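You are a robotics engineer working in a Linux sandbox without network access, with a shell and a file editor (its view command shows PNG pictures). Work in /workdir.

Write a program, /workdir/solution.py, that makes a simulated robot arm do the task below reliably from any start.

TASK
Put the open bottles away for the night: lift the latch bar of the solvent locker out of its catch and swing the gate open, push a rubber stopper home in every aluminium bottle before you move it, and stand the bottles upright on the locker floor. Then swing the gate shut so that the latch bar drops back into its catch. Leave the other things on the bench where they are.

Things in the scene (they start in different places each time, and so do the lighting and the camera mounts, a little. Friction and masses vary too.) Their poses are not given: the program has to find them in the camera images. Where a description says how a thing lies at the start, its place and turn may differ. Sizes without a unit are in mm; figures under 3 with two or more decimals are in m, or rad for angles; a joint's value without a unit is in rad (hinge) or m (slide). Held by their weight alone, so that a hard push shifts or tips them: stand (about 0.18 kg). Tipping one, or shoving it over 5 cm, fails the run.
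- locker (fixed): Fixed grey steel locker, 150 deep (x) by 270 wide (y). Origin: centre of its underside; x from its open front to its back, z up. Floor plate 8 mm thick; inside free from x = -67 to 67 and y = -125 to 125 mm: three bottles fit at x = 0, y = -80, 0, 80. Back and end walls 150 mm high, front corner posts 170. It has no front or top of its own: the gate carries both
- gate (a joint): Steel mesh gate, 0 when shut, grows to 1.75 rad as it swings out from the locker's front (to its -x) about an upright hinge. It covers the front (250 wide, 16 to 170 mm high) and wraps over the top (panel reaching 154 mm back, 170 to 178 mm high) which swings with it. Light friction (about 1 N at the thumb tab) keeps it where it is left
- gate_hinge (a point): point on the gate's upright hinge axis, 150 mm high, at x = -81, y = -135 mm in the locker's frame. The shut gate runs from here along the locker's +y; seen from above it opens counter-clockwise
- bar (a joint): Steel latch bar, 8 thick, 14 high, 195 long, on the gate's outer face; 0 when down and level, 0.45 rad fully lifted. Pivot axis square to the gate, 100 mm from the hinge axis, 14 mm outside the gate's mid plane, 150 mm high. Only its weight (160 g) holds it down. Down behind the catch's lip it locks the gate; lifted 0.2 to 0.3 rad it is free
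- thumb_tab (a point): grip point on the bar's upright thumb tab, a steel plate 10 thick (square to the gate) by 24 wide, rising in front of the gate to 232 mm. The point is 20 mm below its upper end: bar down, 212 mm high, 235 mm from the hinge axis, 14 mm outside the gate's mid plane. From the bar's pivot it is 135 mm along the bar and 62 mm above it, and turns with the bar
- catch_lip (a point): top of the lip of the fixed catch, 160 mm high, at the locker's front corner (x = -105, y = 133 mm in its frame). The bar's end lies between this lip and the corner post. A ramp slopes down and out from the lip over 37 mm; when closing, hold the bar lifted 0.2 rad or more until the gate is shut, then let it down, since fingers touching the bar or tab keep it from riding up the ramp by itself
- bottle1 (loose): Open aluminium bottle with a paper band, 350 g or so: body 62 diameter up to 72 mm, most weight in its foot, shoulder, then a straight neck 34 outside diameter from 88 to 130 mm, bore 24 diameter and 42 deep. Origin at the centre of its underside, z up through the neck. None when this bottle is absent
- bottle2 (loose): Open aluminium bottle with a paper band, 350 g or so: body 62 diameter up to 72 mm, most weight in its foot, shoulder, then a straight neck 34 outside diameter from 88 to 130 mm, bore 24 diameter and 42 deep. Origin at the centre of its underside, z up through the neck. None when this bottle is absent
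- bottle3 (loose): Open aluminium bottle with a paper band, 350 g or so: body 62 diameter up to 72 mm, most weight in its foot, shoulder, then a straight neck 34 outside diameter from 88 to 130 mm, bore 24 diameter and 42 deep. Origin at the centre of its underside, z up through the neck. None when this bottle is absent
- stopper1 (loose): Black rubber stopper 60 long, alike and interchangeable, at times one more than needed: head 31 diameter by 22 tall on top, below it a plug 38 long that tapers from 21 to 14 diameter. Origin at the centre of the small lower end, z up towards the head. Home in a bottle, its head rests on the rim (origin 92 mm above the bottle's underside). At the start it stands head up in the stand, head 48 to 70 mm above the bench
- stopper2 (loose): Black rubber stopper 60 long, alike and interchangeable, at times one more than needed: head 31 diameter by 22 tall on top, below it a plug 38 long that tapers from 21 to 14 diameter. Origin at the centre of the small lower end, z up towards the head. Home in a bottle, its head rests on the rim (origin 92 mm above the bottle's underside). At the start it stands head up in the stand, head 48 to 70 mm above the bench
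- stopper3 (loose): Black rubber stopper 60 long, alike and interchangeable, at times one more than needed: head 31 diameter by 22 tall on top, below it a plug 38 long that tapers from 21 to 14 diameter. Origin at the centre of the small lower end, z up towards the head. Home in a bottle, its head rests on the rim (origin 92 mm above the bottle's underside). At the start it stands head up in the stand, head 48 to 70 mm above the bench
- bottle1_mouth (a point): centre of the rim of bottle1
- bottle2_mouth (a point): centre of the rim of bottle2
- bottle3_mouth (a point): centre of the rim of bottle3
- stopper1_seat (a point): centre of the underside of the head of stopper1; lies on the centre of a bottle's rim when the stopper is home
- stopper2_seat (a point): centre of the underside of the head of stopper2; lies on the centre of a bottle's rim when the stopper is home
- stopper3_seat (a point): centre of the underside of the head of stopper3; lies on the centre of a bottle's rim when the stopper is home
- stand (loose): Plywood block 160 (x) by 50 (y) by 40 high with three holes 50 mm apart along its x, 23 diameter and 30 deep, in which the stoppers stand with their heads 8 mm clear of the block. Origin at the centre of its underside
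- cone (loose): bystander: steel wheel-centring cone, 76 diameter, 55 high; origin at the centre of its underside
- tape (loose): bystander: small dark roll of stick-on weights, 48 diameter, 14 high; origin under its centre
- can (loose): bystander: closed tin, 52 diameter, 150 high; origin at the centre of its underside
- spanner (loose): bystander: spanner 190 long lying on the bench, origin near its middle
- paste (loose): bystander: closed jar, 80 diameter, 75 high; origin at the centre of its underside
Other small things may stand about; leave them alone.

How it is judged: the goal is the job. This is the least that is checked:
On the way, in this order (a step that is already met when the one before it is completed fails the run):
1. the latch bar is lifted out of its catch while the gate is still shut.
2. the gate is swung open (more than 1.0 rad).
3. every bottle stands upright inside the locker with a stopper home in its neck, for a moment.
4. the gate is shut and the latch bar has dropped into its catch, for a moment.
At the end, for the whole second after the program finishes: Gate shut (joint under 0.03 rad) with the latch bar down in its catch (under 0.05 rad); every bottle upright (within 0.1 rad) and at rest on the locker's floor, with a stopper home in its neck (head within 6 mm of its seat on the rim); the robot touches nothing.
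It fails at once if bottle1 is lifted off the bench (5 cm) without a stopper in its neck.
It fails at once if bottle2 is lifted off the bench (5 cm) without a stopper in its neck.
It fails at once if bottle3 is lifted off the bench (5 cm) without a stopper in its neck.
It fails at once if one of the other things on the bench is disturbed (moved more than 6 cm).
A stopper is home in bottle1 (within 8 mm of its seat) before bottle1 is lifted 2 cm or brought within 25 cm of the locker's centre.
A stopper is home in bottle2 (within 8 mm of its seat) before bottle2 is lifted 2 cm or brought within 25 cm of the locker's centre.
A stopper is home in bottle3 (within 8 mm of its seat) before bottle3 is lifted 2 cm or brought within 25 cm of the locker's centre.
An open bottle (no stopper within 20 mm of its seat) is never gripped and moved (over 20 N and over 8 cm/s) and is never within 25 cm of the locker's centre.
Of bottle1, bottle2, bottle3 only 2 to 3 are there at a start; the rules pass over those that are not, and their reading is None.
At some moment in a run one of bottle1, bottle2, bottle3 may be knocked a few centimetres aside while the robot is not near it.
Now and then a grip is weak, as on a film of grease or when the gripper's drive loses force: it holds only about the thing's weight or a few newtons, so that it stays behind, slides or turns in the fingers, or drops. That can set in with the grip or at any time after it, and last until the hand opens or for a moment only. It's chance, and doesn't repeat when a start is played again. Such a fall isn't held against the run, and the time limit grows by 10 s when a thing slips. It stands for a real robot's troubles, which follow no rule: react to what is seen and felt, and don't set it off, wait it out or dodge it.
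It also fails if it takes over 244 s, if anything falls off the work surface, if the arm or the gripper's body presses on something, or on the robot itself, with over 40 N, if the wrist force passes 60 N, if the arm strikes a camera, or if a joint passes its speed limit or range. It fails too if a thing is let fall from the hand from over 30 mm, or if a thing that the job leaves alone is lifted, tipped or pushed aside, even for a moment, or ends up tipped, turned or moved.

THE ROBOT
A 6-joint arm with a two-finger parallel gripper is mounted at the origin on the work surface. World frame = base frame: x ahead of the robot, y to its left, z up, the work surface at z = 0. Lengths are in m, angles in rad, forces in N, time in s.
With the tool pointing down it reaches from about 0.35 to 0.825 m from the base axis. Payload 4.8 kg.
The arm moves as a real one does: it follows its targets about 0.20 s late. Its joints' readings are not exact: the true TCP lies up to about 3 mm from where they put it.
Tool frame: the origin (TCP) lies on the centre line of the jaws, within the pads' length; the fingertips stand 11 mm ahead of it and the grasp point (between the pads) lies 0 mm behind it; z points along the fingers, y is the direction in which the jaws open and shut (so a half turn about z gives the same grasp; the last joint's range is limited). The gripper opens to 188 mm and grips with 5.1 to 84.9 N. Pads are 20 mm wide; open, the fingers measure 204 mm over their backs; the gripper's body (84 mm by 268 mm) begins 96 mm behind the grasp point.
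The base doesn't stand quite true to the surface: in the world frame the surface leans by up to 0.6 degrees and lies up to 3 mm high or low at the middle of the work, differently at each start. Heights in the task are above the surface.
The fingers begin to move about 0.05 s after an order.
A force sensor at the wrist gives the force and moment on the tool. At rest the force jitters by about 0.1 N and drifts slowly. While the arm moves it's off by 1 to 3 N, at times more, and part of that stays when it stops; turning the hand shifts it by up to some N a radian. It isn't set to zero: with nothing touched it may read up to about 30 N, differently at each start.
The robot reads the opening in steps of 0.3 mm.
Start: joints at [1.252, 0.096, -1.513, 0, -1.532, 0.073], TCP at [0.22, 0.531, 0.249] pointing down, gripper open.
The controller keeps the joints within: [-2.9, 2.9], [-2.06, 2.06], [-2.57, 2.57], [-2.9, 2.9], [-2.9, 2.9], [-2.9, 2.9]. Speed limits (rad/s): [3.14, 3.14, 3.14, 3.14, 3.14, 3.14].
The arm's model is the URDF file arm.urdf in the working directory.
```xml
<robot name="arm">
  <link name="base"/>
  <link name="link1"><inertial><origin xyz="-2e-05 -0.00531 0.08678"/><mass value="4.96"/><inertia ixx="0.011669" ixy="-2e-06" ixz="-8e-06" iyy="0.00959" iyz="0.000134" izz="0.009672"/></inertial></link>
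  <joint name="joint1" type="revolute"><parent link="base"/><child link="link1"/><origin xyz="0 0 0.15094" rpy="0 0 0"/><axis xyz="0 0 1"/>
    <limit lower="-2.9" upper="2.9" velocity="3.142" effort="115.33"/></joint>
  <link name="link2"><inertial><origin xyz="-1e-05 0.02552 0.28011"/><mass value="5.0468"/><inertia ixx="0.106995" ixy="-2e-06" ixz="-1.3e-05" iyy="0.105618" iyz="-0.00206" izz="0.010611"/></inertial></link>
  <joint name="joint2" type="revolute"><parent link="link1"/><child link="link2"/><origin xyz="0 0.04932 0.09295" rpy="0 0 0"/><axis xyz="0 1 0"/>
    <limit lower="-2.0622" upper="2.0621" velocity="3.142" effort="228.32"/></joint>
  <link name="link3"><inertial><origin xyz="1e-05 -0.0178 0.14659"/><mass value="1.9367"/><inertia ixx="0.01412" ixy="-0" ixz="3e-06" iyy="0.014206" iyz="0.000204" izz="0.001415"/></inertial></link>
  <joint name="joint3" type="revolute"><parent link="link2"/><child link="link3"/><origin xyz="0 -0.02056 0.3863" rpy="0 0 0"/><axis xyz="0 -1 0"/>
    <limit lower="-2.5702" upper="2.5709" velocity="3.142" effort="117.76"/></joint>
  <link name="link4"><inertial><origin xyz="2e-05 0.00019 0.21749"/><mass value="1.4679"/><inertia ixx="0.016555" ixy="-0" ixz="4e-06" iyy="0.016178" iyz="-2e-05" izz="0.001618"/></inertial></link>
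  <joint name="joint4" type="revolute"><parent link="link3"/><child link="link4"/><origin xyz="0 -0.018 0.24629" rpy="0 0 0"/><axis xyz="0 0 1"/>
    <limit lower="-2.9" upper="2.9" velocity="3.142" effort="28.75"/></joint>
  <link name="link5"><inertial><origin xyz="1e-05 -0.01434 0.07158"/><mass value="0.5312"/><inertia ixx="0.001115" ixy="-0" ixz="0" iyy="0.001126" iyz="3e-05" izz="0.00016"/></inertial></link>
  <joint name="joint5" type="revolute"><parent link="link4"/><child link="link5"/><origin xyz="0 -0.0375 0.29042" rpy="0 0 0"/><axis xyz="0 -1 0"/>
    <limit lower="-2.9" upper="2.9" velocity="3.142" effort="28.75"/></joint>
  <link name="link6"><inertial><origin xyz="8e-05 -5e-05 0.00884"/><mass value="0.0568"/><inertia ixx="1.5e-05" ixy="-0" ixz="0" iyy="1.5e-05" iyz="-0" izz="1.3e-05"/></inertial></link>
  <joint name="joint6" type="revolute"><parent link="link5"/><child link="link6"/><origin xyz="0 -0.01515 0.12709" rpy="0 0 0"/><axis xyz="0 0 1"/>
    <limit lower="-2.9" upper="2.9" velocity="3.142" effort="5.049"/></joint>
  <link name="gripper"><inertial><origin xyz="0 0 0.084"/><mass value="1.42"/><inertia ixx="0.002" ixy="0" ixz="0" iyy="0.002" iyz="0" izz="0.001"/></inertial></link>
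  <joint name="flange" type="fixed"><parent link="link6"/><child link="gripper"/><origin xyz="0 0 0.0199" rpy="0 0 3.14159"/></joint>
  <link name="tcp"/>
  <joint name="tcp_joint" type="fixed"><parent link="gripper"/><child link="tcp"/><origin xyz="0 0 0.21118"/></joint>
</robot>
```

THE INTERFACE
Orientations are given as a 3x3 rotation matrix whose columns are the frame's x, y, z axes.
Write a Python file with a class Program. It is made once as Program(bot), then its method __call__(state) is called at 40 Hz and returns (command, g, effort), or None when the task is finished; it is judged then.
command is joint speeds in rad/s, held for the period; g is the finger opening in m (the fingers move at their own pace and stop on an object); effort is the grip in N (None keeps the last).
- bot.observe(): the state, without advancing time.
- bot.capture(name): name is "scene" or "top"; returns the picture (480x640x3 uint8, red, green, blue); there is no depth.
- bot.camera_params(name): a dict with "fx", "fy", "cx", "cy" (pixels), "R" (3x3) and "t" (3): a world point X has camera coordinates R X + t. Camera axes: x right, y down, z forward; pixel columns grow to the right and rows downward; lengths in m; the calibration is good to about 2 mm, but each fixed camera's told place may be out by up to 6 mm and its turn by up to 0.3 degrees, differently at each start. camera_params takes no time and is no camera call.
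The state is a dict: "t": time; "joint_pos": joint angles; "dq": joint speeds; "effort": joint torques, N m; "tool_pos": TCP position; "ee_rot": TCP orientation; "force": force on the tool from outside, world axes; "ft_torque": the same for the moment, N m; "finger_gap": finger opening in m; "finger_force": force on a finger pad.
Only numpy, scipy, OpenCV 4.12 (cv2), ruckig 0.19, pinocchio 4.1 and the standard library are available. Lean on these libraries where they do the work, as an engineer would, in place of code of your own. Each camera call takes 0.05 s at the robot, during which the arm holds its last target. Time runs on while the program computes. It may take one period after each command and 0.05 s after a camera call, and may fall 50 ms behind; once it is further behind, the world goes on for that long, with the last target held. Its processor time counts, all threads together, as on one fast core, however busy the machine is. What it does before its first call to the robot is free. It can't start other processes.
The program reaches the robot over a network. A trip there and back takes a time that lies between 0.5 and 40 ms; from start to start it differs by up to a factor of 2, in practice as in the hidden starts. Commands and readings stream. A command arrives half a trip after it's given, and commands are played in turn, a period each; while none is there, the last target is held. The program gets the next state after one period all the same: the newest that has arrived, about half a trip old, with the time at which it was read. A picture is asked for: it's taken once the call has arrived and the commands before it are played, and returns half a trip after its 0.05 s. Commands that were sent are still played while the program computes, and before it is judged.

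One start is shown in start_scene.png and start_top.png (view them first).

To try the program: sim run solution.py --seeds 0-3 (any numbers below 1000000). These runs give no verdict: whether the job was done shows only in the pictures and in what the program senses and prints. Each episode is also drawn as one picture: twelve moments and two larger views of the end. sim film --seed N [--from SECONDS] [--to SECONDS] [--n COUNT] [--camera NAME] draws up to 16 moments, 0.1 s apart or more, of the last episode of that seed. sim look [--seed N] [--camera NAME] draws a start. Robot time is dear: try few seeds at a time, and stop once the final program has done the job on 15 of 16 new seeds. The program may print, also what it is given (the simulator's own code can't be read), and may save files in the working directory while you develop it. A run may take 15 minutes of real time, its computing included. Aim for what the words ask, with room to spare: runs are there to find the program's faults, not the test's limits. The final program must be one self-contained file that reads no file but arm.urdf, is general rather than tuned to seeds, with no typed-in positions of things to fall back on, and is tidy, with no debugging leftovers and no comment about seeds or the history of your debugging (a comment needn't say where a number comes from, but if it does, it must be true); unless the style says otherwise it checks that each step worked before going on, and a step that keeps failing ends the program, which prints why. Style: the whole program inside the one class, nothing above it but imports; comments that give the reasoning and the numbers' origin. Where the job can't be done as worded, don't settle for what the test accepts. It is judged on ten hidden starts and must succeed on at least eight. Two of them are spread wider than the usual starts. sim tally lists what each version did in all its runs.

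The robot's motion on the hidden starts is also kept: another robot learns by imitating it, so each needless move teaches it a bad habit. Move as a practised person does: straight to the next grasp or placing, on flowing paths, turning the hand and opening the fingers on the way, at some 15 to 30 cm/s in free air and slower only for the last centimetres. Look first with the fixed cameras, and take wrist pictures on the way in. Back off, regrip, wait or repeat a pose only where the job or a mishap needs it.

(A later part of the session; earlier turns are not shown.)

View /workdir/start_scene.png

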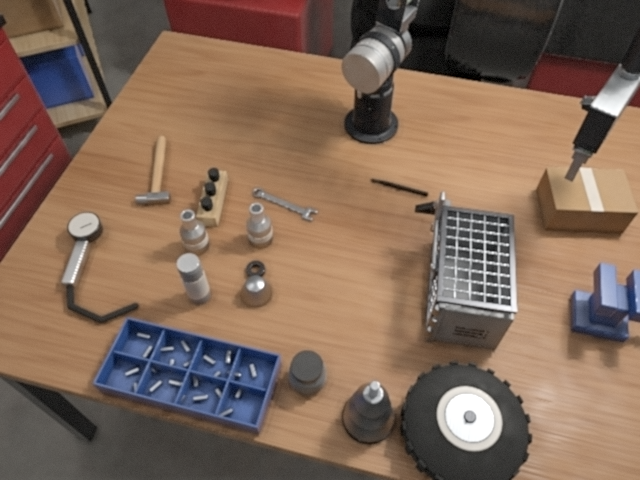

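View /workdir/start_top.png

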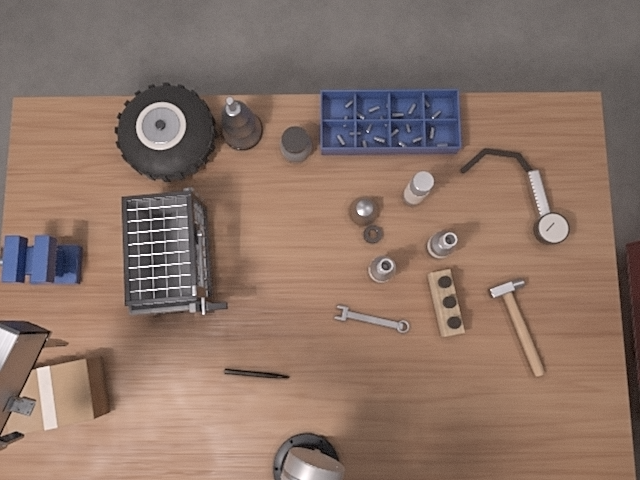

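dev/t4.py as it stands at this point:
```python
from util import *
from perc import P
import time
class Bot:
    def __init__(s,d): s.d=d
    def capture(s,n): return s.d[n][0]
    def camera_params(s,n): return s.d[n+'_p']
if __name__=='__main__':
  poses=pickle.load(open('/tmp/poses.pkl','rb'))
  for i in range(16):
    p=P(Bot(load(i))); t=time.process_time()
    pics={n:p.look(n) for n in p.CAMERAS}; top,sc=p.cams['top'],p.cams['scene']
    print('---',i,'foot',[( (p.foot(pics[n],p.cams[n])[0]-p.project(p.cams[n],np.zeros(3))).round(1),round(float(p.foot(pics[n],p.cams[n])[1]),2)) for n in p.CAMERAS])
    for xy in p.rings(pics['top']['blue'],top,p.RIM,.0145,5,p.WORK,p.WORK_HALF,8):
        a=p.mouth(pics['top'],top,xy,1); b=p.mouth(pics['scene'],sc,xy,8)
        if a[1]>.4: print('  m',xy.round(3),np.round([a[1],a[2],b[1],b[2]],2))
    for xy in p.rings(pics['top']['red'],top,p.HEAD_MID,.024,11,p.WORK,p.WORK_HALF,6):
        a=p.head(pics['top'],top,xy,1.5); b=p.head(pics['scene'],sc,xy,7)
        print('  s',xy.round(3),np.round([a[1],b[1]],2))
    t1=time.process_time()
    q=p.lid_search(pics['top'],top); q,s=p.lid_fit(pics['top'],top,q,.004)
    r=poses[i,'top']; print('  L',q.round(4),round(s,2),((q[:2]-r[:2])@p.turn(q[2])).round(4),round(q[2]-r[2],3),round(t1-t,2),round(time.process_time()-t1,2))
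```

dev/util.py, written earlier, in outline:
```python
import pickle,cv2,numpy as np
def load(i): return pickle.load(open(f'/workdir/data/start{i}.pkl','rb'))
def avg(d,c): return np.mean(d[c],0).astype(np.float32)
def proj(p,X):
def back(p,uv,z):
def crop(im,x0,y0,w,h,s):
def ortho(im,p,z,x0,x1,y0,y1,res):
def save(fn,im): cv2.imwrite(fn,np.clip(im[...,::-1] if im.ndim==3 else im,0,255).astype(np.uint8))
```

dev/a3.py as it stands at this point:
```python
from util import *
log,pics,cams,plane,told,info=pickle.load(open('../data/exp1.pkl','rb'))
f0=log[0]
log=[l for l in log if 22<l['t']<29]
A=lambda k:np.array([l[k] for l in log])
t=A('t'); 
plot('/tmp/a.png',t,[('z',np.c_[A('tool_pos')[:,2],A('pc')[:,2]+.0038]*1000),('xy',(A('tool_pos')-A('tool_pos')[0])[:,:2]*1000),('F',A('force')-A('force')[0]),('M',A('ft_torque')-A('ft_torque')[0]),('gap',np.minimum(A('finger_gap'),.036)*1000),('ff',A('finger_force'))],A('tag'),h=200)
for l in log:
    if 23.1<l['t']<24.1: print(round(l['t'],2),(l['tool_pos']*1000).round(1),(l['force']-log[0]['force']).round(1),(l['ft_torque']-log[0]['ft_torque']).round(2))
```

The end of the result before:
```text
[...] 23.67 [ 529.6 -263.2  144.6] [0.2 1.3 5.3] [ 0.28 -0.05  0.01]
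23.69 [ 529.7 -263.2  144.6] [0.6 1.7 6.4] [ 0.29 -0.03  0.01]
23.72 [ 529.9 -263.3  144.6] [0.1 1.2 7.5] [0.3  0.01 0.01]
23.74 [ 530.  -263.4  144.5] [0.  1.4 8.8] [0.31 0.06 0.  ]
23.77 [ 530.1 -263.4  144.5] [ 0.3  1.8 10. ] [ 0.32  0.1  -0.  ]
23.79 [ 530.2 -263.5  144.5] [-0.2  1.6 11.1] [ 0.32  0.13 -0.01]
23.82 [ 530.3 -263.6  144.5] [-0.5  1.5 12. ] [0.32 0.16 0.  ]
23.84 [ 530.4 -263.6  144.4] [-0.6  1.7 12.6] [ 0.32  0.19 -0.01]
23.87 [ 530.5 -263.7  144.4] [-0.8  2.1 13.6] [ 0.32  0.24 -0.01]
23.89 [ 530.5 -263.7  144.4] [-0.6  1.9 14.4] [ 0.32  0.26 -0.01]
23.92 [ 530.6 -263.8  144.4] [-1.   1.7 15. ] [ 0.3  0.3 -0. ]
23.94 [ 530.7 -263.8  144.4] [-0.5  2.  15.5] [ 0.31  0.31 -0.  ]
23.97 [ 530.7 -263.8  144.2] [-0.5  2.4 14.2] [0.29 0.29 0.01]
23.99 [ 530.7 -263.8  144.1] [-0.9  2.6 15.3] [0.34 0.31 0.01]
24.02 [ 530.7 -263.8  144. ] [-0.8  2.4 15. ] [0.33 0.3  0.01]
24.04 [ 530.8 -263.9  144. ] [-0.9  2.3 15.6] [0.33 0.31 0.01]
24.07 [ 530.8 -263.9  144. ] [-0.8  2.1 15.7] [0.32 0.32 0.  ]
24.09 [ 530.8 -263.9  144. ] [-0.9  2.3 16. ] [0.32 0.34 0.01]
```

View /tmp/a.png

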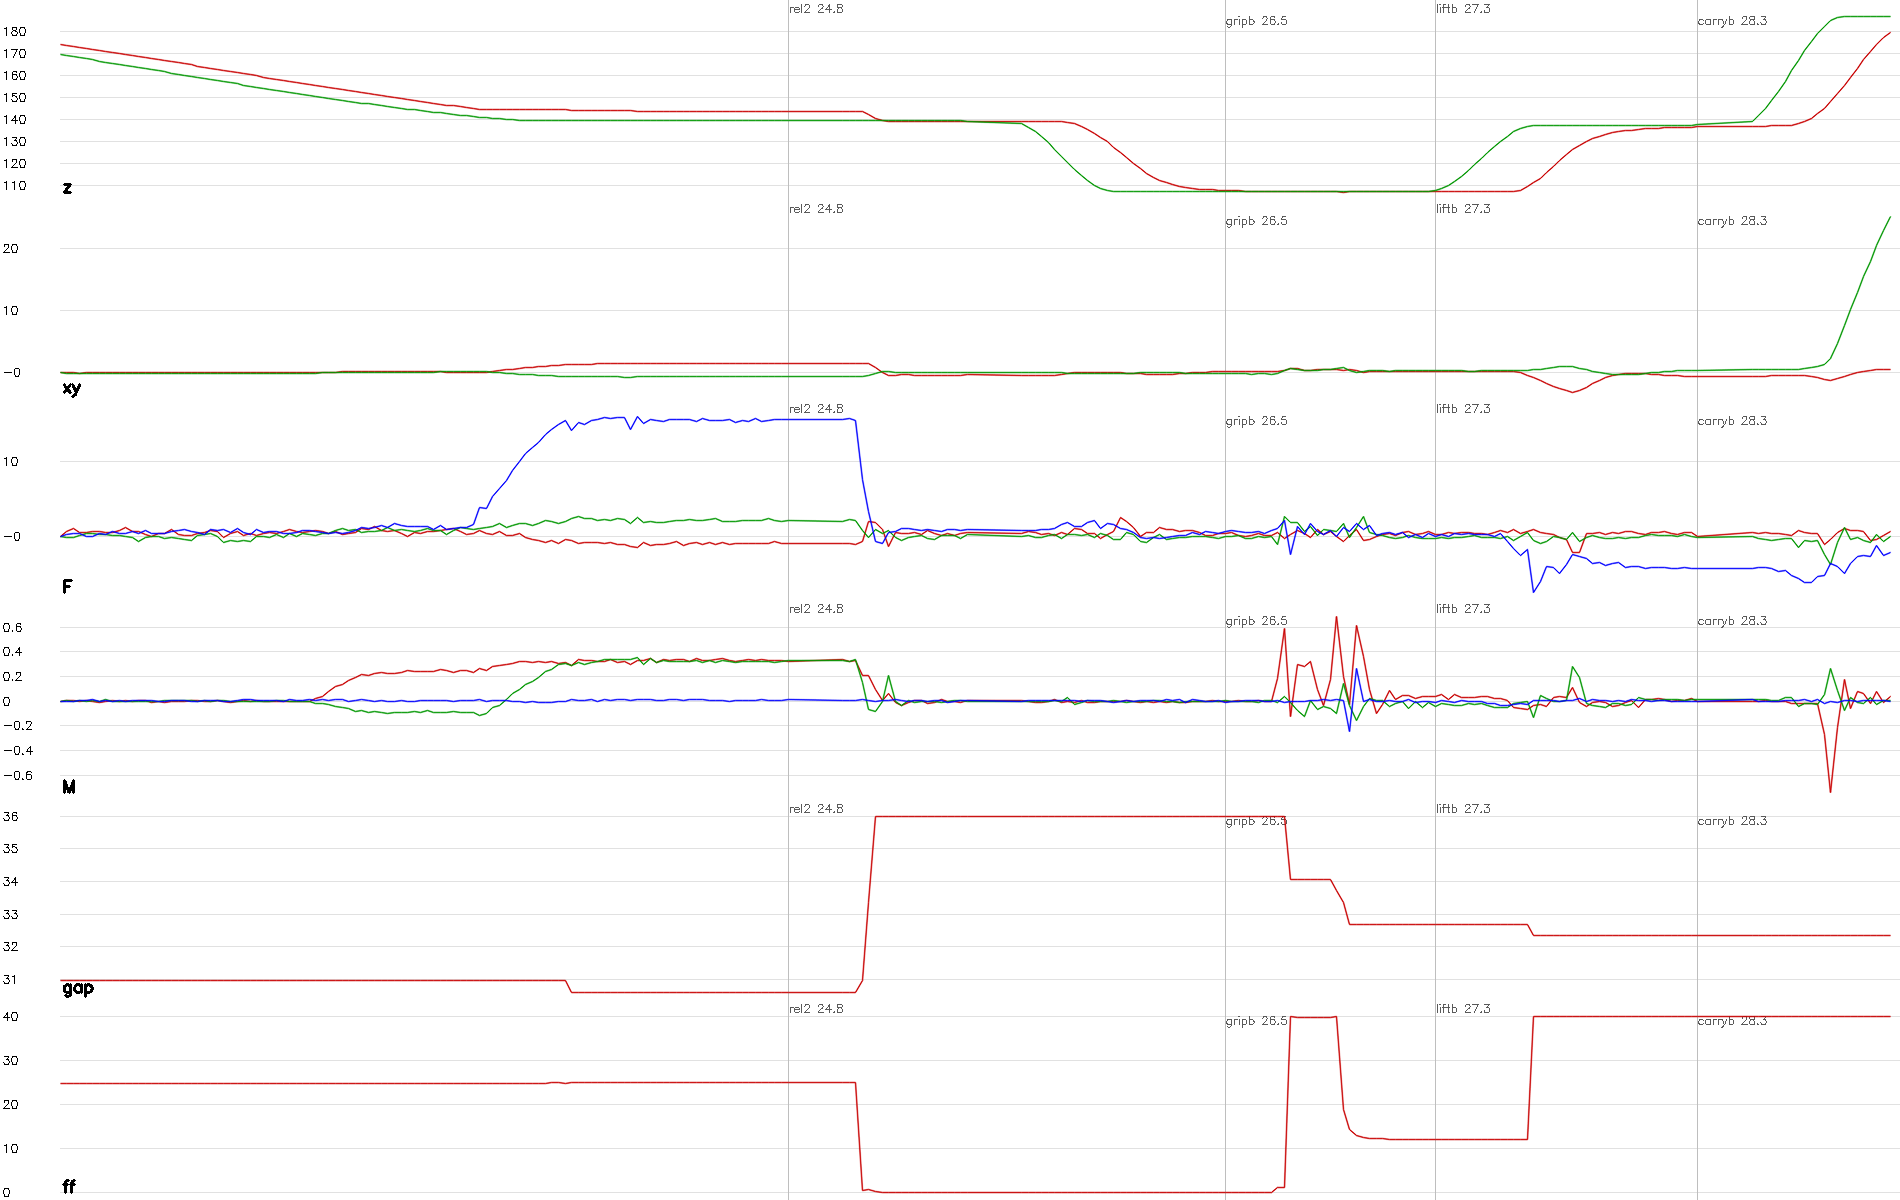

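```bash
cd /workdir/dev; cat > t8.py <<'E'
from t4 import *
ALL=pickle.load(open('/tmp/all.pkl','rb'))
ps=[P(Bot(load(i))) for i in range(16)]; pics=[{n:p.look(n) for n in p.CAMERAS} for p in ps]
for h in(.004,.008,.012,.016):
  for r in(.077,.078,.079,.080,.081,.082):
    P.FOOT_R,P.FOOT_H=r,h
    o=[[np.r_[(f:=p.foot(q[n],p.told[n]))[0]-p.project(p.told[n],np.zeros(3)),f[1]] for n in p.CAMERAS] for p,q in zip(ps,pics)]
    print(h,r,np.mean(o,0).round(2).tolist())
E
python3 t8.py
```

```text
0.004 0.077 [[-0.66, -1.97, 0.61], [0.12, 0.45, 0.61]]
0.004 0.078 [[-0.64, -1.41, 0.63], [0.17, 0.13, 0.64]]
0.004 0.079 [[-0.63, -0.91, 0.65], [0.21, -0.14, 0.67]]
0.004 0.08 [[-0.64, -0.36, 0.66], [0.21, -0.43, 0.68]]
0.004 0.081 [[-0.66, 0.17, 0.66], [0.24, -0.66, 0.68]]
0.004 0.082 [[-0.61, 0.75, 0.66], [0.27, -0.91, 0.67]]
0.008 0.077 [[-0.62, -1.99, 0.61], [0.13, 0.47, 0.64]]
0.008 0.078 [[-0.66, -1.44, 0.63], [0.15, 0.19, 0.67]]
0.008 0.079 [[-0.65, -0.91, 0.65], [0.21, -0.09, 0.68]]
0.008 0.08 [[-0.64, -0.37, 0.66], [0.21, -0.33, 0.68]]
0.008 0.081 [[-0.64, 0.21, 0.66], [0.24, -0.57, 0.67]]
0.008 0.082 [[-0.59, 0.72, 0.66], [0.26, -0.84, 0.65]]
0.012 0.077 [[-0.64, -1.97, 0.61], [0.14, 0.5, 0.65]]
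0.012 0.078 [[-0.64, -1.44, 0.63], [0.16, 0.26, 0.67]]
0.012 0.079 [[-0.63, -0.9, 0.65], [0.18, -0.01, 0.68]]
0.012 0.08 [[-0.61, -0.34, 0.66], [0.19, -0.26, 0.67]]
0.012 0.081 [[-0.64, 0.19, 0.66], [0.23, -0.53, 0.66]]
0.012 0.082 [[-0.6, 0.72, 0.66], [0.28, -0.82, 0.63]]
0.016 0.077 [[-0.63, -1.96, 0.61], [0.14, 0.59, 0.66]]
0.016 0.078 [[-0.65, -1.43, 0.63], [0.14, 0.32, 0.67]]
0.016 0.079 [[-0.62, -0.91, 0.65], [0.2, 0.07, 0.67]]
0.016 0.08 [[-0.61, -0.34, 0.66], [0.22, -0.22, 0.66]]
0.016 0.081 [[-0.63, 0.18, 0.66], [0.27, -0.49, 0.64]]
0.016 0.082 [[-0.58, 0.72, 0.66], [0.29, -0.83, 0.61]]
```

```bash
cd /workdir; cat > solution.py <<'E'
from collections import deque
from types import SimpleNamespace

import cv2
import numpy as np
import pinocchio as pin
from scipy import ndimage, optimize, sparse, spatial
from scipy.spatial.transform import Rotation, Slerp


class Program:
    """Opens the locker, stoppers each bottle and stands it inside, and latches the gate.

    The job is a generator: its steps set the wanted hand pose and yield once per control
    period. A step that goes wrong raises Mishap and is tried again from what is then seen.
    Places are (x, y) in the world; heights are above the bench; lengths are in m.
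    """

    class Mishap(Exception):
        """A step went wrong in a way that another try may mend."""

    class GiveUp(Exception):
        """The job cannot be finished."""

    PERIOD = 0.025
    TRIES = 4
    CAMERAS = ("top", "scene")
    UP = np.array([0.0, 0.0, 1.0])

    # The robot, from the task.
    START = np.array([1.252, 0.096, -1.513, 0.0, -1.532, 0.073])
    JOINT_RANGE = np.array([2.9, 2.06, 2.57, 2.9, 2.9, 2.9])
    REACH = 0.825
    FINGERTIP = 0.011                  # ahead of the TCP
    BODY = (0.042, 0.134, 0.096)       # half width, half length, distance behind the TCP
    FLANGE = (0.080, 0.008)            # radius and height of the arm's foot, measured in pictures

    # Stoppers and bottles, from the task.
    HEAD_RADIUS, HEAD_HALF = 0.0155, 0.011
    PLUG = 0.038                       # the plug's length
    IN_STAND = 0.059                   # height of a head's centre in the stand
    RIM = 0.130
    BOTTLE_RADIUS = 0.031

    # The locker in its own frame, from the task.
    HINGE = np.array([-0.081, -0.135])
    FLOOR = 0.008
    # The gate's top panel and its 4 by 8 wires, measured in pictures averaged over many starts.
    LID = 0.176
    LID_CENTRE = np.array([-0.007, -0.008])
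    LID_HALF = np.array([0.080, 0.125])
    WIRE_PITCH = np.array([0.030, 0.02657])

    # The part of the bench that is searched and mapped: all the arm reaches ahead of itself.
    WORK, WORK_HALF, CELL = np.array([0.56, 0.0]), np.array([0.38, 0.66]), 0.004

    # Grips. One opening serves all: 8 mm a side at a neck, about twice the worst aiming error.
    OPENING = 0.050
    STOPPER_GRIP = 0.064               # fingertips stay 5 mm above the underside of the head
    NECK_GRIP = 0.106                  # low on the neck, so a sliding bottle lands still held
    TAB_GRIP = 0.054                   # above the bar's pivot: 8 mm deeper than the named point
    BAR_LIFT = 0.36                    # free from 0.3 rad, at its stop at 0.45
    CARRY_LIFT = 0.025                 # a bottle that slips from this height stays upright

    # Speeds, m/s. The arm lags 0.2 s and yields about 4 N/mm (measured), so a touch at
    # CREEP builds up some 12 N more before it stops.
    FREE, CARRY, SWING, NEAR, CREEP = 0.28, 0.20, 0.20, 0.045, 0.014
    ACCELERATION = 0.7
    LEVER = 0.2                        # metres of path that one radian of turn counts as

    def __init__(self, bot):
        cv2.setNumThreads(1)
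        self.model = pin.buildModelFromUrdf("arm.urdf")
        self.data = self.model.createData()
        self.tcp = self.model.getFrameId("tcp")
        self.bot = bot
        self.told = {name: bot.camera_params(name) for name in self.CAMERAS}
        self.cameras = dict(self.told)
        self.bench = np.zeros(3)       # level at WORK, and slopes along x and y
        self.q = self.pos = self.rot = self.state = None    # q, pos and rot are targets
        self.opening, self.grip = self.OPENING, 12.0
        self.wrenches = deque(maxlen=40)
        self.bottles, self.stoppers, self.strays = [], [], []
        self.locker = self.locker_seen = self.clutter = self.first_pictures = None
        self.gate = 0.0
        self.doubt = None              # place of a mishap that has not been looked at yet
        self.steps = self.job()

    def __call__(self, state):
        self.state = state
        self.wrenches.append(np.r_[state["force"], state["ft_torque"]])
        if self.q is None:
            # The controller's target starts at the nominal pose; the joints hang a few
            # mrad off it until they first move.
            nominal = np.abs(state["joint_pos"] - self.START).max() < 0.02
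            self.q = self.START if nominal else state["joint_pos"]
            self.pos, self.rot = self.forward(self.q)
        try:
            next(self.steps)
        except StopIteration:
            print(f"Done: {len(self.bottles)} bottles are stoppered and locked away.")
            return None
        except self.GiveUp as why:
            print(f"Giving up: {why}")
            return None
        speeds = (self.inverse(self.pos, self.rot, self.q) - self.q) / self.PERIOD
        speeds /= max(1.0, np.abs(speeds).max() / 2.4)      # the limit is 3.14 rad/s
        self.q = self.q + speeds * self.PERIOD
        return speeds, self.opening, self.grip

    # ------------------------------------------------------------------ the job

    def job(self):
        self.survey()
        yield from self.persist("opening the gate", self.open_gate)
        yield from self.persist("filling the locker", self.fill_locker, len(self.bottles))
        yield from self.persist("shutting the gate", self.shut_gate)

    def persist(self, name, step, more_tries=0):
        """Runs a step until it works. Steps go on from where things stand."""
        for _ in range(self.TRIES + more_tries):
            try:
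                if self.doubt is not None:
                    yield from self.take_stock()
                return (yield from step())
            except self.Mishap as why:
                print(f"{self.state['t']:.1f} s, {name}: {why}")
        raise self.GiveUp(f"{name} keeps failing")

    def mishap(self, why):
        """A mishap after which things near the hand may not be where they were."""
        self.doubt = self.state["tool_pos"][:2].copy()
        return self.Mishap(why)

    def open_gate(self):
        angle, in_the_way = self.plan_opening()
        for bottle in in_the_way:
            yield from self.move_bottle(bottle, lambda: self.parking_place(bottle))
        yield from self.grip_tab()
        self.glance(self.bottles)
        angle, in_the_way = self.plan_opening()
        if in_the_way:
            yield from self.release()
            raise self.Mishap("a bottle has got into the gate's way")
        yield from self.swing_gate(angle)

    def fill_locker(self):
        # Nearest first, so that each bottle clears the way for the next.
        while waiting := [b for b in self.bottles if not self.inside(b)]:
            bottle = min(waiting, key=lambda b: (not b.stoppered, self.apart(b.xy, self.locker)))
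            yield from self.move_bottle(bottle, self.locker_place)

    def shut_gate(self):
        yield from self.grip_tab()
        # 3 mm past shut, which the arm's give turns into a light push on the gate's stop.
        yield from self.swing_gate(-0.012)
        yield from self.shift(0.07 * self.UP, self.FREE)
        yield from self.arrive()
        # With the gate shut and the hand away, nothing can keep the bar out of its catch.
        self.gate = self.gate_angle(self.look("scene"))
        if self.gate > 0.025:
            raise self.Mishap(f"the gate stands {self.gate:.2f} rad ajar")

    def move_bottle(self, bottle, choose_place):
        if not bottle.stoppered:
            held = yield from self.fetch_stopper(bottle)
            yield from self.push_home(bottle, held)
        yield from self.grip_bottle(bottle)
        yield from self.carry(bottle, choose_place())

    # ------------------------------------------------------------------ the gate

    def tab_pose(self, gate, bar):
        """Hand pose that pinches the thumb tab's faces and leans with the bar."""
        along = 0.100 + 0.135 * np.cos(bar) - self.TAB_GRIP * np.sin(bar)
        height = 0.150 + 0.135 * np.sin(bar) + self.TAB_GRIP * np.cos(bar)
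        # Of the two equal grasps, take the one that keeps joint 6 in range all through a swing.
        heading = self.locker[2] + np.pi / 2
        flip = np.cos(heading + 0.8 - np.arctan2(self.locker[1], self.locker[0])) < 0
        rot = self.hand(heading + gate + np.pi * flip, -bar if flip else bar)
        return self.above(self.on_gate((-0.014, along), gate), height), rot

    def grip_tab(self):
        yield from self.travel(*self.tab_pose(self.gate, 0.0))
        rest = self.wrench(4)
        # Lightly: the tab can then slide in the pads by as much as the hinge is misjudged.
        yield from self.close(12.0)
        # A latched gate cannot centre itself in the jaws, so the hand gives way to it.
        for _ in range(60):
            push = (self.wrench(3) - rest)[:3] @ self.rot[:, 1]
            if abs(push) < 3.0:
                break
            self.locker[:2] += np.sign(push) * 0.008 * self.PERIOD * self.rot[:2, 1]
            self.pos = self.tab_pose(self.gate, 0.0)[0]
            yield
        if not 0.007 < self.state["finger_gap"] < 0.014:
            yield from self.release()
            raise self.mishap("the fingers missed the thumb tab")

    def swing_gate(self, goal):
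        """Swings the gate by its tab, the bar held up while it is over the catch and its ramp."""
        angles = np.linspace(self.gate, goal, 30)
        lifts = np.interp(angles, (0.35, 1.0), (self.BAR_LIFT, 0.0))
        radii = np.array([0.235, 0.149])                    # of the tab about hinge and pivot
        corners = np.vstack([(self.gate, 0), np.c_[angles, lifts], (goal, 0)]) * radii
        joints = self.rounded(corners, 0.005) / radii
        points, rots = zip(*(self.tab_pose(*j) for j in joints))
        speeds = np.interp(joints[:, 0], (0.05, 0.4), (0.08, self.SWING))
        rest, trouble = self.wrench(4), None
        for _ in self.follow(np.array(points), Rotation.from_matrix(rots), speeds):
            if self.state["finger_gap"] < 0.006:
                trouble = "the tab slipped out of the fingers"
                break
            x, y = self.in_locker(self.state["tool_pos"]) - self.HINGE
            self.gate = max(0.0, np.arctan2(-x, y) - 0.014 / np.hypot(x, y))
            if np.linalg.norm((self.wrench(3) - rest)[:3]) > 25:
                trouble = "the gate is stuck"
                break
            yield
        yield from self.release()
        if trouble:
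            raise self.mishap(trouble)

    def plan_opening(self):
        """How far to open the gate, and which bottles must be moved aside for that."""
        # Nothing that is to be left alone may be swept: the gate is 16 mm off the bench
        # and reaches 252 mm from the hinge.
        cells = self.cell_place(np.argwhere(self.clutter > 0.012))
        x, y = (self.in_locker(cells) - self.HINGE).T
        bearing, radius = np.arctan2(-x, y), np.hypot(x, y)
        swept = (radius < 0.260) & (radius > 0.06) & (bearing > 1.0)
        widest = np.min((bearing - 0.025 / radius)[swept], initial=1.65)
        # From 1.35 rad on, a bottle fits between the top panel and the catch; below 1.15
        # the panel overhangs the places inside.
        widest = max(widest, 1.15)
        choices = [(a, [b for b in self.bottles if self.in_gates_way(b.xy, a)])
                   for a in np.linspace(min(1.35, widest), widest, 13)]
        return min(choices, key=lambda c: (len(c[1]), abs(c[0] - 1.5)))

    def in_gates_way(self, xy, angle, margin=0.0):
        """Whether a bottle here is swept, or left too near the panel or tab to be gripped."""
        x, y = self.in_locker(xy) - self.HINGE
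        radius, bearing = np.hypot(x, y), np.arctan2(-x, y)
        swept = radius < 0.320 + margin and -0.5 < bearing < angle + (0.06 + margin) / radius
        back, along = self.turn(-angle) @ (x, y)
        to_panel = np.hypot(max(-back, back - 0.154, 0), max(-along, along - 0.252, 0))
        to_tab = np.hypot(back + 0.014, along - 0.235)
        return swept or to_panel < 0.055 + margin or to_tab < 0.09 + margin

    def parking_place(self, bottle):
        """The nearest spot with room around it that the gate's swing leaves alone."""
        angle, _ = self.plan_opening()
        room = ndimage.distance_transform_edt(self.height_map(bottle) < 0.005) * self.CELL
        spots = self.cell_place(2 * np.argwhere(room[::2, ::2] > 0.06))
        for spot in spots[np.argsort(self.apart(spots, bottle.xy))]:
            if (0.38 < np.hypot(*spot) < 0.75 and self.in_locker(spot)[0] < -0.25
                    and not self.in_gates_way(spot, angle, margin=0.02)):
                return spot
        raise self.GiveUp("there is no room to set a bottle out of the gate's way")

    # ------------------------------------------------------------------ stoppers

    def fetch_stopper(self, bottle):
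        """Picks a stopper up. Returns how it is held: the hand's tilt that makes it hang
        plumb, and the way from the TCP to its tip in the hand's frame."""
        if not self.stoppers:
            return (yield from self.fetch_stray())
        choices = []
        for k, xy in enumerate(self.stoppers):
            pos, heights = self.above(xy, self.STOPPER_GRIP), self.height_map(xy)
            # Jaws across the row, give or take what the 19 mm between two heads allows.
            for turn in np.linspace(-0.75, 0.75, 7):
                rot = self.hand(self.handy(self.stand_heading + turn))
                choices.append((self.awkwardness(pos, rot, heights) + 0.3 * abs(turn)
                                + self.apart(xy, bottle.xy), k, pos, rot))
        _, k, pos, rot = min(choices, key=lambda c: c[0])
        yield from self.travel(pos, rot)
        yield from self.close(25.0, look_at=self.bottles)
        if not self.holds_stopper():
            yield from self.release()
            raise self.mishap("the fingers missed the stopper")
        del self.stoppers[k]
        tip = self.IN_STAND - self.HEAD_HALF - self.PLUG
        return SimpleNamespace(tilt=0.0, tip=np.array([0, 0, self.STOPPER_GRIP - tip]))

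    def fetch_stray(self):
        """Picks up a stopper that lies on the bench. Gripped with the hand leaning one way,
        it hangs plumb once the hand leans the other way."""
        choices = []
        for k, stray in enumerate(self.strays):
            heights, pos = self.height_map(stray.xy), self.above(stray.xy, 0.020)
            for tilt in (0.75, 0.6, 0.45):
                for way in (1, -1):
                    rot = self.hand(stray.heading + np.pi * (way < 0), way * tilt)
                    plumb = way * (tilt + stray.dip - np.pi / 2)
                    choices.append((self.awkwardness(pos, rot, heights) + abs(plumb),
                                    k, pos, rot, plumb))
        if not choices or min(c[0] for c in choices) > 10:
            raise self.GiveUp("no stopper is left that the hand can get at")
        _, k, pos, rot, plumb = min(choices, key=lambda c: c[0])
        yield from self.travel(pos, rot)
        yield from self.close(25.0)
        if not self.holds_stopper():
            yield from self.release()
            raise self.mishap("the fingers missed the lying stopper")
        stray = self.strays.pop(k)
        head, axis = self.lying_pose(stray.xy, stray.heading, stray.dip)
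        tip = head + (self.HEAD_HALF + self.PLUG) * axis
        return SimpleNamespace(tilt=plumb, tip=rot.T @ (tip - pos))

    def holds_stopper(self):
        return 0.026 < self.state["finger_gap"] < 0.035

    def push_home(self, bottle, held):
        """Brings the held stopper over the bottle, aims it by sight and presses it in."""
        # The bore catches the tip within 5 mm. If it lands on the rim all the same, the
        # blame most likely lies along the camera's line of sight, which runs nearly along x.
        for feel in ((0, 0), (0.005, 0), (-0.005, 0), (0, 0.005), (0, -0.005)):
            yield from self.aim_stopper(bottle, held, np.array(feel))
            depth = yield from self.press_stopper(bottle, held)
            if depth > 0.012:
                break
        else:
            raise self.GiveUp("the stopper does not go into the bottle")
        # The plug has shown where the bottle stands by the arm's own reckoning.
        bottle.felt = (self.state["tool_pos"] + self.rot @ held.tip)[:2] - bottle.xy
        yield from self.release()
        if abs(depth - self.PLUG) > 0.006:
            raise self.mishap(f"the stopper came to rest {depth * 1000:.0f} mm into the neck")
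        bottle.stoppered = True

    def aim_stopper(self, bottle, held, feel):
        """Flies to the bottle and starts down; on the way one picture shows tip and mouth
        together, so that errors of camera and arm drop out. Sets held.aim."""
        for _ in range(self.TRIES):
            expected = bottle.xy.copy()
            over = self.above(expected, self.RIM + 0.024)
            rot = self.insertion_turn(bottle, held)
            # The target runs 11 mm ahead of the arm, which so is 35 mm up for the picture.
            yield from self.travel(over - rot @ held.tip, rot, held, end_speed=self.NEAR)
            picture = self.look("scene")
            now = self.bot.observe()
            tip = now["tool_pos"] + now["ee_rot"] @ held.tip
            self.glance(self.bottles, {"scene": picture})
            error = self.tip_error(picture, tip)
            # The jaws centre a stopper, so only along the pads can it sit off; the rest of
            # the error is the arm's against the camera.
            along_pads = rot[:2, 0] / np.linalg.norm(rot[:2, 0])
            in_hand = (error @ along_pads) * along_pads
            held.tip = held.tip + rot.T @ np.append(in_hand, 0)
            held.aim = bottle.xy - (error - in_hand) + feel
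            if self.apart(bottle.xy, expected) < 0.008:
                return
        raise self.GiveUp("the bottle does not stay where it was seen")

    def insertion_turn(self, bottle, held):
        """The hand's turn over the bottle: as it is, if that is clear and hides nothing."""
        seat, heights = self.above(bottle.xy, self.RIM - self.PLUG), self.height_map(bottle)
        choices = []
        for turn in np.arange(-12, 12) * np.pi / 12:
            rot = self.hand(self.heading(self.rot) + turn, held.tilt)
            pos = seat - rot @ held.tip
            cost = self.awkwardness(pos, rot, heights) + 0.5 * abs(turn)
            if cost < 10:
                q = self.inverse(pos + 0.07 * self.UP, rot, self.q, 12)
                cost += 3 * self.hidden("scene", seat + 0.075 * self.UP, q)
            choices.append((cost, rot))
        return min(choices, key=lambda c: c[0])[1]

    def press_stopper(self, bottle, held):
        """Goes on down until the stopper resists. Returns how far the tip got into the neck."""
        rim = self.above(bottle.xy, self.RIM)
        levels = rim[2] + np.array([0.008, 0.008 - self.PLUG, -0.010 - self.PLUG])
        corners = np.c_[np.tile(held.aim, (3, 1)), levels] - self.rot @ held.tip
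        points = self.rounded(np.vstack([self.pos, corners]), 0.003)
        speeds = np.interp(points[:, 2] - corners[2, 2], (0.012, 0.018), (self.CREEP, self.NEAR))
        rest = self.wrench(6)
        for _ in self.follow(points, self.rot, speeds, start_speed=self.NEAR):
            if not self.holds_stopper() or (self.wrench(3) - rest)[2] > 4.5:
                break
            yield
        depth = rim[2] - (self.state["tool_pos"] + self.rot @ held.tip)[2]
        yield from self.wait(0.15)                          # the lagging arm completes the push
        if not self.holds_stopper():
            yield from self.release()
            raise self.mishap("the stopper slipped out of the fingers")
        return depth

    # ------------------------------------------------------------------ bottles

    def grip_bottle(self, bottle):
        pos = self.above(bottle.xy + bottle.felt, self.NECK_GRIP)
        heights, now = self.height_map(bottle), self.heading(self.rot)
        _, rot = min(((self.awkwardness(pos, rot, heights) + 0.5 * abs(turn), rot)
                      for turn in np.arange(-6, 7) * np.pi / 12
                      for rot in [self.hand(now + turn)]), key=lambda c: c[0])
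        yield from self.travel(pos, rot, around=bottle)
        yield from self.close(40.0, look_at=[b for b in self.bottles if b is not bottle])
        if not self.holds_bottle():
            yield from self.release()
            raise self.mishap("the fingers missed the bottle's neck")

    def holds_bottle(self):
        # The neck has flats and reads 32 to 34 mm; the stopper's head reads 31.
        return 0.0316 < self.state["finger_gap"] < 0.038

    def carry(self, bottle, place):
        """Carries the bottle low over the bench, round what stands there, and sets it down."""
        rest, into_locker = self.wrench(6), self.apart(place, self.locker) < 0.15
        track, lifts = self.carry_route(bottle, place)
        floor = self.FLOOR * into_locker
        goal = self.above(place, self.NECK_GRIP + floor - 0.010)
        # Jaws along the locker's depth: the hand is then slim where the way in is narrow.
        heading = self.heading(self.rot)
        if into_locker:
            heading += (self.locker[2] + np.pi / 2 - heading + np.pi / 2) % np.pi - np.pi / 2
        levels = self.above(track, self.NECK_GRIP + lifts)[:, 2]
        points, rots = self.arc(track, levels, goal, self.hand(heading), 0.008, turn_by=0.6)
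        speeds = np.interp(self.still_to_go(points), (0.013, 0.030, 0.15, 0.25),
                           (self.CREEP, 0.10, 0.15, self.CARRY))
        aloft, trouble = 0, "the bottle found nothing to stand on"
        for _ in self.follow(points, rots, speeds):
            offset = self.state["tool_pos"] - goal
            landing = np.hypot(*offset[:2]) < 0.006
            lifted = self.state["tool_pos"][2] > points[0, 2] + 0.008
            aloft = aloft + 1 if lifted and not landing else 0
            if landing and (self.wrench(3) - rest)[2] > 1.0:
                trouble = None if offset[2] < 0.017 else "the bottle landed too soon"
                break
            if not self.holds_bottle():
                trouble = "the bottle slipped out of the fingers"
                break
            if aloft > 16 and self.dragging(rest):
                trouble = "the bottle has slid down or run into something"
                break
            yield
        if trouble:
            yield from self.lower_bottle(rest)
        bottle.xy, bottle.felt = self.state["tool_pos"][:2].copy(), np.zeros(2)
        yield from self.release(look_at=[b for b in self.bottles if b is not bottle])
        if trouble:
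            raise self.mishap(trouble)

    def dragging(self, rest):
        """Whether the bottle's 3.5 N are gone from the wrist, or it is held back sideways.
        The moment tells side forces better than the force does: 0.3 N m is about 1 N."""
        weight = -(self.wrench(16) - rest)[2]
        side = np.hypot(*(self.wrench(8) - rest)[3:5])
        return side > 0.9 or (weight < 1.2 and side > 0.3)

    def lower_bottle(self, rest):
        """Lowers the hand until what it still holds stands on something."""
        yield from self.wait(0.3)
        drop = self.above(self.pos, self.NECK_GRIP - 0.006) - self.pos
        for _ in self.shift(drop, 0.03):
            if (self.wrench(3) - rest)[2] > 3.0:
                break
            yield

    def inside(self, bottle):
        x, y = np.abs(self.in_locker(bottle.xy))
        return bottle.stoppered and x < 0.040 and y < 0.100

    def locker_place(self):
        """The free place farthest from the way in, which is at the catch's end."""
        taken = [self.in_locker(b.xy) for b in self.bottles if self.inside(b)]
        # The row stands 8 mm back, away from the corner of the open top panel.
        first = -0.078 if len(self.bottles) > 2 else -0.020
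        places = [np.array((x, y)) for y in np.arange(first, 0.082, 0.002)
                  for x in (0.008, 0.022, -0.010)]
        for room in (0.076, 0.069):
            free = [p for p in places if all(self.apart(p, t) > room for t in taken)]
            if free:
                return self.from_locker(min(free, key=lambda p: p[1] + abs(p[0] - 0.008)))
        raise self.GiveUp("there is no room left in the locker")

    # ------------------------------------------------------------------ the map of obstacles

    def height_map(self, without=None):
        """Heights of all that stands on the bench, but for the given bottle or stopper."""
        heights = self.clutter.copy()
        for bottle in self.bottles:
            if bottle is not without:
                self.draw_disc(heights, bottle.xy, self.BOTTLE_RADIUS, 0.085)
                self.draw_disc(heights, bottle.xy, 0.018, 0.160 if bottle.stoppered else self.RIM)
        for xy in self.stoppers:
            if xy is not without:
                self.draw_disc(heights, xy, self.HEAD_RADIUS, self.IN_STAND + self.HEAD_HALF)
        for stray in self.strays:
            if stray.xy is not without:
                self.draw_disc(heights, stray.xy, 0.05, 2 * self.HEAD_RADIUS)
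        for box, height in (((-0.075, 0.075, -0.135, 0.135), self.FLOOR),
                            ((0.067, 0.075, -0.135, 0.135), 0.150),         # back wall
                            ((-0.085, 0.075, -0.141, -0.125), 0.170),       # end walls and posts
                            ((-0.142, 0.075, 0.125, 0.141), 0.170)):        # ... and the catch
            self.draw(heights, self.from_locker(self.box(*box)), height)
        for box, height in (((-0.006, 0.154, 0.0, 0.252), 0.178),           # top panel
                            ((-0.018, -0.010, 0.090, 0.285), 0.160),        # bar
                            ((-0.019, -0.009, 0.223, 0.247), 0.232)):       # thumb tab
            self.draw(heights, self.on_gate(self.box(*box), self.gate), height)
        return heights

    def draw(self, heights, corners, height):
        mask = np.zeros(heights.shape, np.uint8)
        cv2.fillConvexPoly(mask, np.int32(np.round(self.cell_index(corners)[:, ::-1])), 1)
        np.maximum(heights, np.float32(height) * mask, out=heights)

    def draw_disc(self, heights, xy, radius, height):
        self.draw(heights, xy + self.circle(radius)[:, :2], height)

    def cell_index(self, xy):
        return (np.asarray(xy)[..., :2] - self.WORK + self.WORK_HALF) / self.CELL

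    def cell_place(self, index):
        return index * self.CELL + self.WORK - self.WORK_HALF

    def read(self, grid, xy):
        index = np.clip(np.round(self.cell_index(xy)).astype(int), 0, np.array(grid.shape) - 1)
        return grid[index[..., 0], index[..., 1]]

    def widen(self, heights, radius):
        offsets = np.arange(-int(radius / self.CELL), int(radius / self.CELL) + 1) * self.CELL
        return cv2.dilate(heights, np.uint8(np.hypot(*np.meshgrid(offsets, offsets)) <= radius))

    def hand_points(self, margin=0.0):
        """Points on the open fingers and on the underside of the body, in the hand's frame."""
        width, length, behind = self.BODY
        fingers = [(x, side * y, z)
                   for x in (-0.010 - margin, 0, 0.010 + margin) for side in (-1, 1)
                   for y in (self.OPENING / 2, self.OPENING / 2 + 0.009 + margin)
                   for z in (self.FINGERTIP, -0.03)]
        body = np.meshgrid(np.linspace(-1, 1, 13) * (width + margin),
                           np.linspace(-1, 1, 37) * (length + margin), -behind)
        return np.vstack([fingers, np.stack(body, -1).reshape(-1, 3)])

    def awkwardness(self, pos, rot, heights):
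        """Cost of a hand pose: 10 or more if it is out of reach or collides, less if tight."""
        q = self.q
        for step in Slerp((0, 1), Rotation.from_matrix([self.rot, rot]))(np.linspace(0, 1, 5)):
            q = self.inverse(pos, step.as_matrix(), q, 5)
            # Joint 5 at zero is the wrist's singularity.
            if np.any(np.abs(q) > self.JOINT_RANGE - 0.1) or q[4] > -0.3:
                return 100.0
        cost = 100.0 * (np.linalg.norm(self.forward(q)[0] - pos) > 0.001)
        for margin, price in ((0.0, 10.0), (0.005, 3.0), (0.012, 1.0)):
            points = pos + self.hand_points(margin) @ rot.T
            below = self.read(heights, points)
            cost += price * np.any((below > 0) & (self.above(points, below)[:, 2] + 0.004
                                                  > points[:, 2]))
        return cost

    def carry_route(self, bottle, place):
        """The cheapest track for a carried bottle, and how high it must be lifted along it."""
        heights = self.height_map(bottle)
        lift = np.maximum(self.widen(heights, self.BOTTLE_RADIUS + 0.006) + 0.015, self.CARRY_LIFT)
        # Near the tab the gripper's body must pass over it too.
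        self.draw_disc(lift, self.on_gate((-0.014, 0.235), self.gate), 0.160,
                       0.232 + 0.012 - self.NECK_GRIP - self.BODY[2])
        # A hop is dear, and so, by the blur, is passing close to what would need one.
        extra = lift - self.CARRY_LIFT
        cost = 1 + 30 * extra + 60 * ndimage.gaussian_filter(extra, 0.012 / self.CELL)
        corners = self.cheapest_way(cost, self.pos[:2], place)
        tracks = [self.rounded(corners, radius) for radius in (0.04, 0.025, 0.015, 0.008)]
        track = min(tracks, key=lambda t: round(self.read(cost, t).mean(), 1))
        return track, self.read(lift, track)

    def cheapest_way(self, cost, start, goal):
        """Corners of the cheapest way over a grid of costs per unit length."""
        nodes = np.arange(cost.size).reshape(cost.shape)
        pairs = [(nodes[:-1], nodes[1:], 1), (nodes[:, :-1], nodes[:, 1:], 1),
                 (nodes[:-1, :-1], nodes[1:, 1:], 2 ** 0.5),
                 (nodes[:-1, 1:], nodes[1:, :-1], 2 ** 0.5)]
        a, b, length = (np.concatenate([np.broadcast_to(p[k], p[0].shape).ravel() for p in pairs])
                        for k in range(3))
        graph = sparse.csr_matrix((length * (cost.flat[a] + cost.flat[b]) / 2, (a, b)),
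                                  (cost.size, cost.size))
        left, onward = sparse.csgraph.dijkstra(graph, False, self.read(nodes, goal), True)
        way = [self.read(nodes, start)]
        while onward[way[-1]] >= 0:
            way.append(onward[way[-1]])
        points = self.cell_place(np.c_[np.unravel_index(way, cost.shape)])
        left = left[way] * self.CELL
        # Pull the grid's staircase straight wherever that costs no more.
        corners, k = [start], 0
        while k < len(way) - 1:
            lines = np.linspace(points[k], points[k + 1:], 150)
            direct = self.read(cost, lines).mean(0) * self.apart(points[k + 1:], points[k])
            k += 1 + np.flatnonzero(direct <= left[k] - left[k + 1:] + 0.002).max(initial=0)
            corners.append(points[k])
        return np.array(corners[:max(1, len(corners) - 1)] + [goal])

    # ------------------------------------------------------------------ moving

    def travel(self, pos, rot, held=None, around=None, end_speed=0.0):
        """Takes the hand to a pose in one arc, no higher than the things on the way ask.
        `around` is a bottle that the fingers may already be on both sides of."""
        at_hand = around is not None and self.apart(self.pos, pos) < 0.012
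        heights = self.height_map(around if at_hand else None)
        shape = self.hand_points()
        if held is not None:
            shape = np.vstack([shape, held.tip])
        track = np.linspace(self.pos[:2], pos[:2], 40)
        turns = Slerp((0, 1), Rotation.from_matrix([self.rot, rot]))(np.linspace(0, 1, 40))
        offsets = np.einsum("kij,nj->kni", turns.as_matrix(), shape)
        below = self.read(self.widen(heights, 0.012 if at_hand else 0.030),
                          track[:, None] + offsets[..., :2])
        needed = (below - offsets[..., 2]).max(1) + (0.005 if at_hand else 0.030)
        points, rots = self.arc(track, self.above(track, needed)[:, 2], pos, rot,
                                0.008 if at_hand else 0.020)
        speeds = np.interp(self.still_to_go(points), (0.012, 0.07),
                           (end_speed or 0.10, self.FREE))
        rest = self.wrench(4)
        for _ in self.follow(points, rots, speeds, end_speed=end_speed):
            if held is not None and not self.holds_stopper():
                yield from self.release()
                raise self.mishap("the stopper slipped out of the fingers")
            if np.linalg.norm((self.wrench(3) - rest)[:3]) > 20:
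                yield from self.shift(self.state["tool_pos"] + 0.01 * self.UP - self.pos, 0.2)
                yield from self.release()
                raise self.mishap("the hand ran into something")
            yield

    def arc(self, track, lowest, goal, rot, rounding, turn_by=1.0):
        """A path that rises, runs along a track no lower than `lowest`, and drops to the goal.
        The hand turns to `rot` over the first `turn_by` of the track."""
        along = self.still_to_go(track[::-1])[::-1] + np.arange(len(track)) * 1e-5
        lowest = lowest.copy()
        lowest[[0, -1]] = np.maximum(lowest[[0, -1]], (self.pos[2], goal[2]))
        # A string stretched over the obstacles: the upper side of their convex hull.
        profile = np.vstack([np.c_[along, lowest], (along[-1] / 2, -1.0)])
        tops = np.sort(spatial.ConvexHull(profile).vertices)[:-1]
        levels = np.interp(along, along[tops], lowest[tops])
        ends = Rotation.from_matrix([self.rot, rot])
        turn = max((ends[1] * ends[0].inv()).magnitude() * self.LEVER, 1e-6)
        turned = turn * np.minimum(along / (along[-1] * turn_by), 1)
        path = self.rounded(np.vstack([np.append(self.pos, 0), np.c_[track, levels, turned],
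                                       np.append(goal, turn)]), rounding)
        return path[:, :3], Slerp((0, 1), ends)(np.clip(path[:, 3] / turn, 0, 1))

    def rounded(self, corners, radius):
        """Points every 2 mm along a polygon whose corners are rounded off; its ends stay put."""
        along = self.still_to_go(corners[::-1])[::-1]
        steps = np.linspace(0, along[-1], max(3, int(along[-1] / 0.002)))
        points = np.stack([np.interp(steps, along, column) for column in corners.T], -1)
        sigma = min(radius / 0.002, len(points) / 5)
        pad = int(4 * sigma) + 1
        padded = np.pad(points, ((pad, pad), (0, 0)), "reflect", reflect_type="odd")
        return ndimage.gaussian_filter1d(padded, sigma, axis=0)[pad:-pad]

    def follow(self, points, rots, speeds, start_speed=0.0, end_speed=0.0):
        """Leads the target along a path, as fast as `speeds`, bends and ACCELERATION allow.
        Unless it ends at speed, it lasts until the lagging arm has got there too."""
        if not isinstance(rots, Rotation):
            rots = Rotation.from_matrix([rots] * len(points))
        moves = np.c_[np.diff(points, axis=0),
                      self.LEVER * (rots[1:] * rots[:-1].inv()).as_rotvec()]
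        lengths = np.linalg.norm(moves, axis=1) + 1e-9
        bends = np.linalg.norm(np.diff(moves / lengths[:, None], axis=0), axis=1) / lengths[1:]
        speeds = np.broadcast_to(speeds, len(points))[1:-1]
        speeds = np.r_[start_speed,
                       np.minimum(speeds, np.sqrt(self.ACCELERATION / (bends + 1e-9))), end_speed]
        budget = 2 * self.ACCELERATION * np.r_[0, np.cumsum(lengths)]
        squares = np.minimum.accumulate(speeds ** 2 - budget) + budget
        squares = np.minimum.accumulate((squares + budget)[::-1])[::-1] - budget
        speeds = np.sqrt(np.maximum(squares, 1e-10))
        times = np.r_[0, np.cumsum(2 * lengths / (speeds[1:] + speeds[:-1]))]
        ticks = np.linspace(0, times[-1], int(np.ceil(times[-1] / self.PERIOD)) + 1)[1:]
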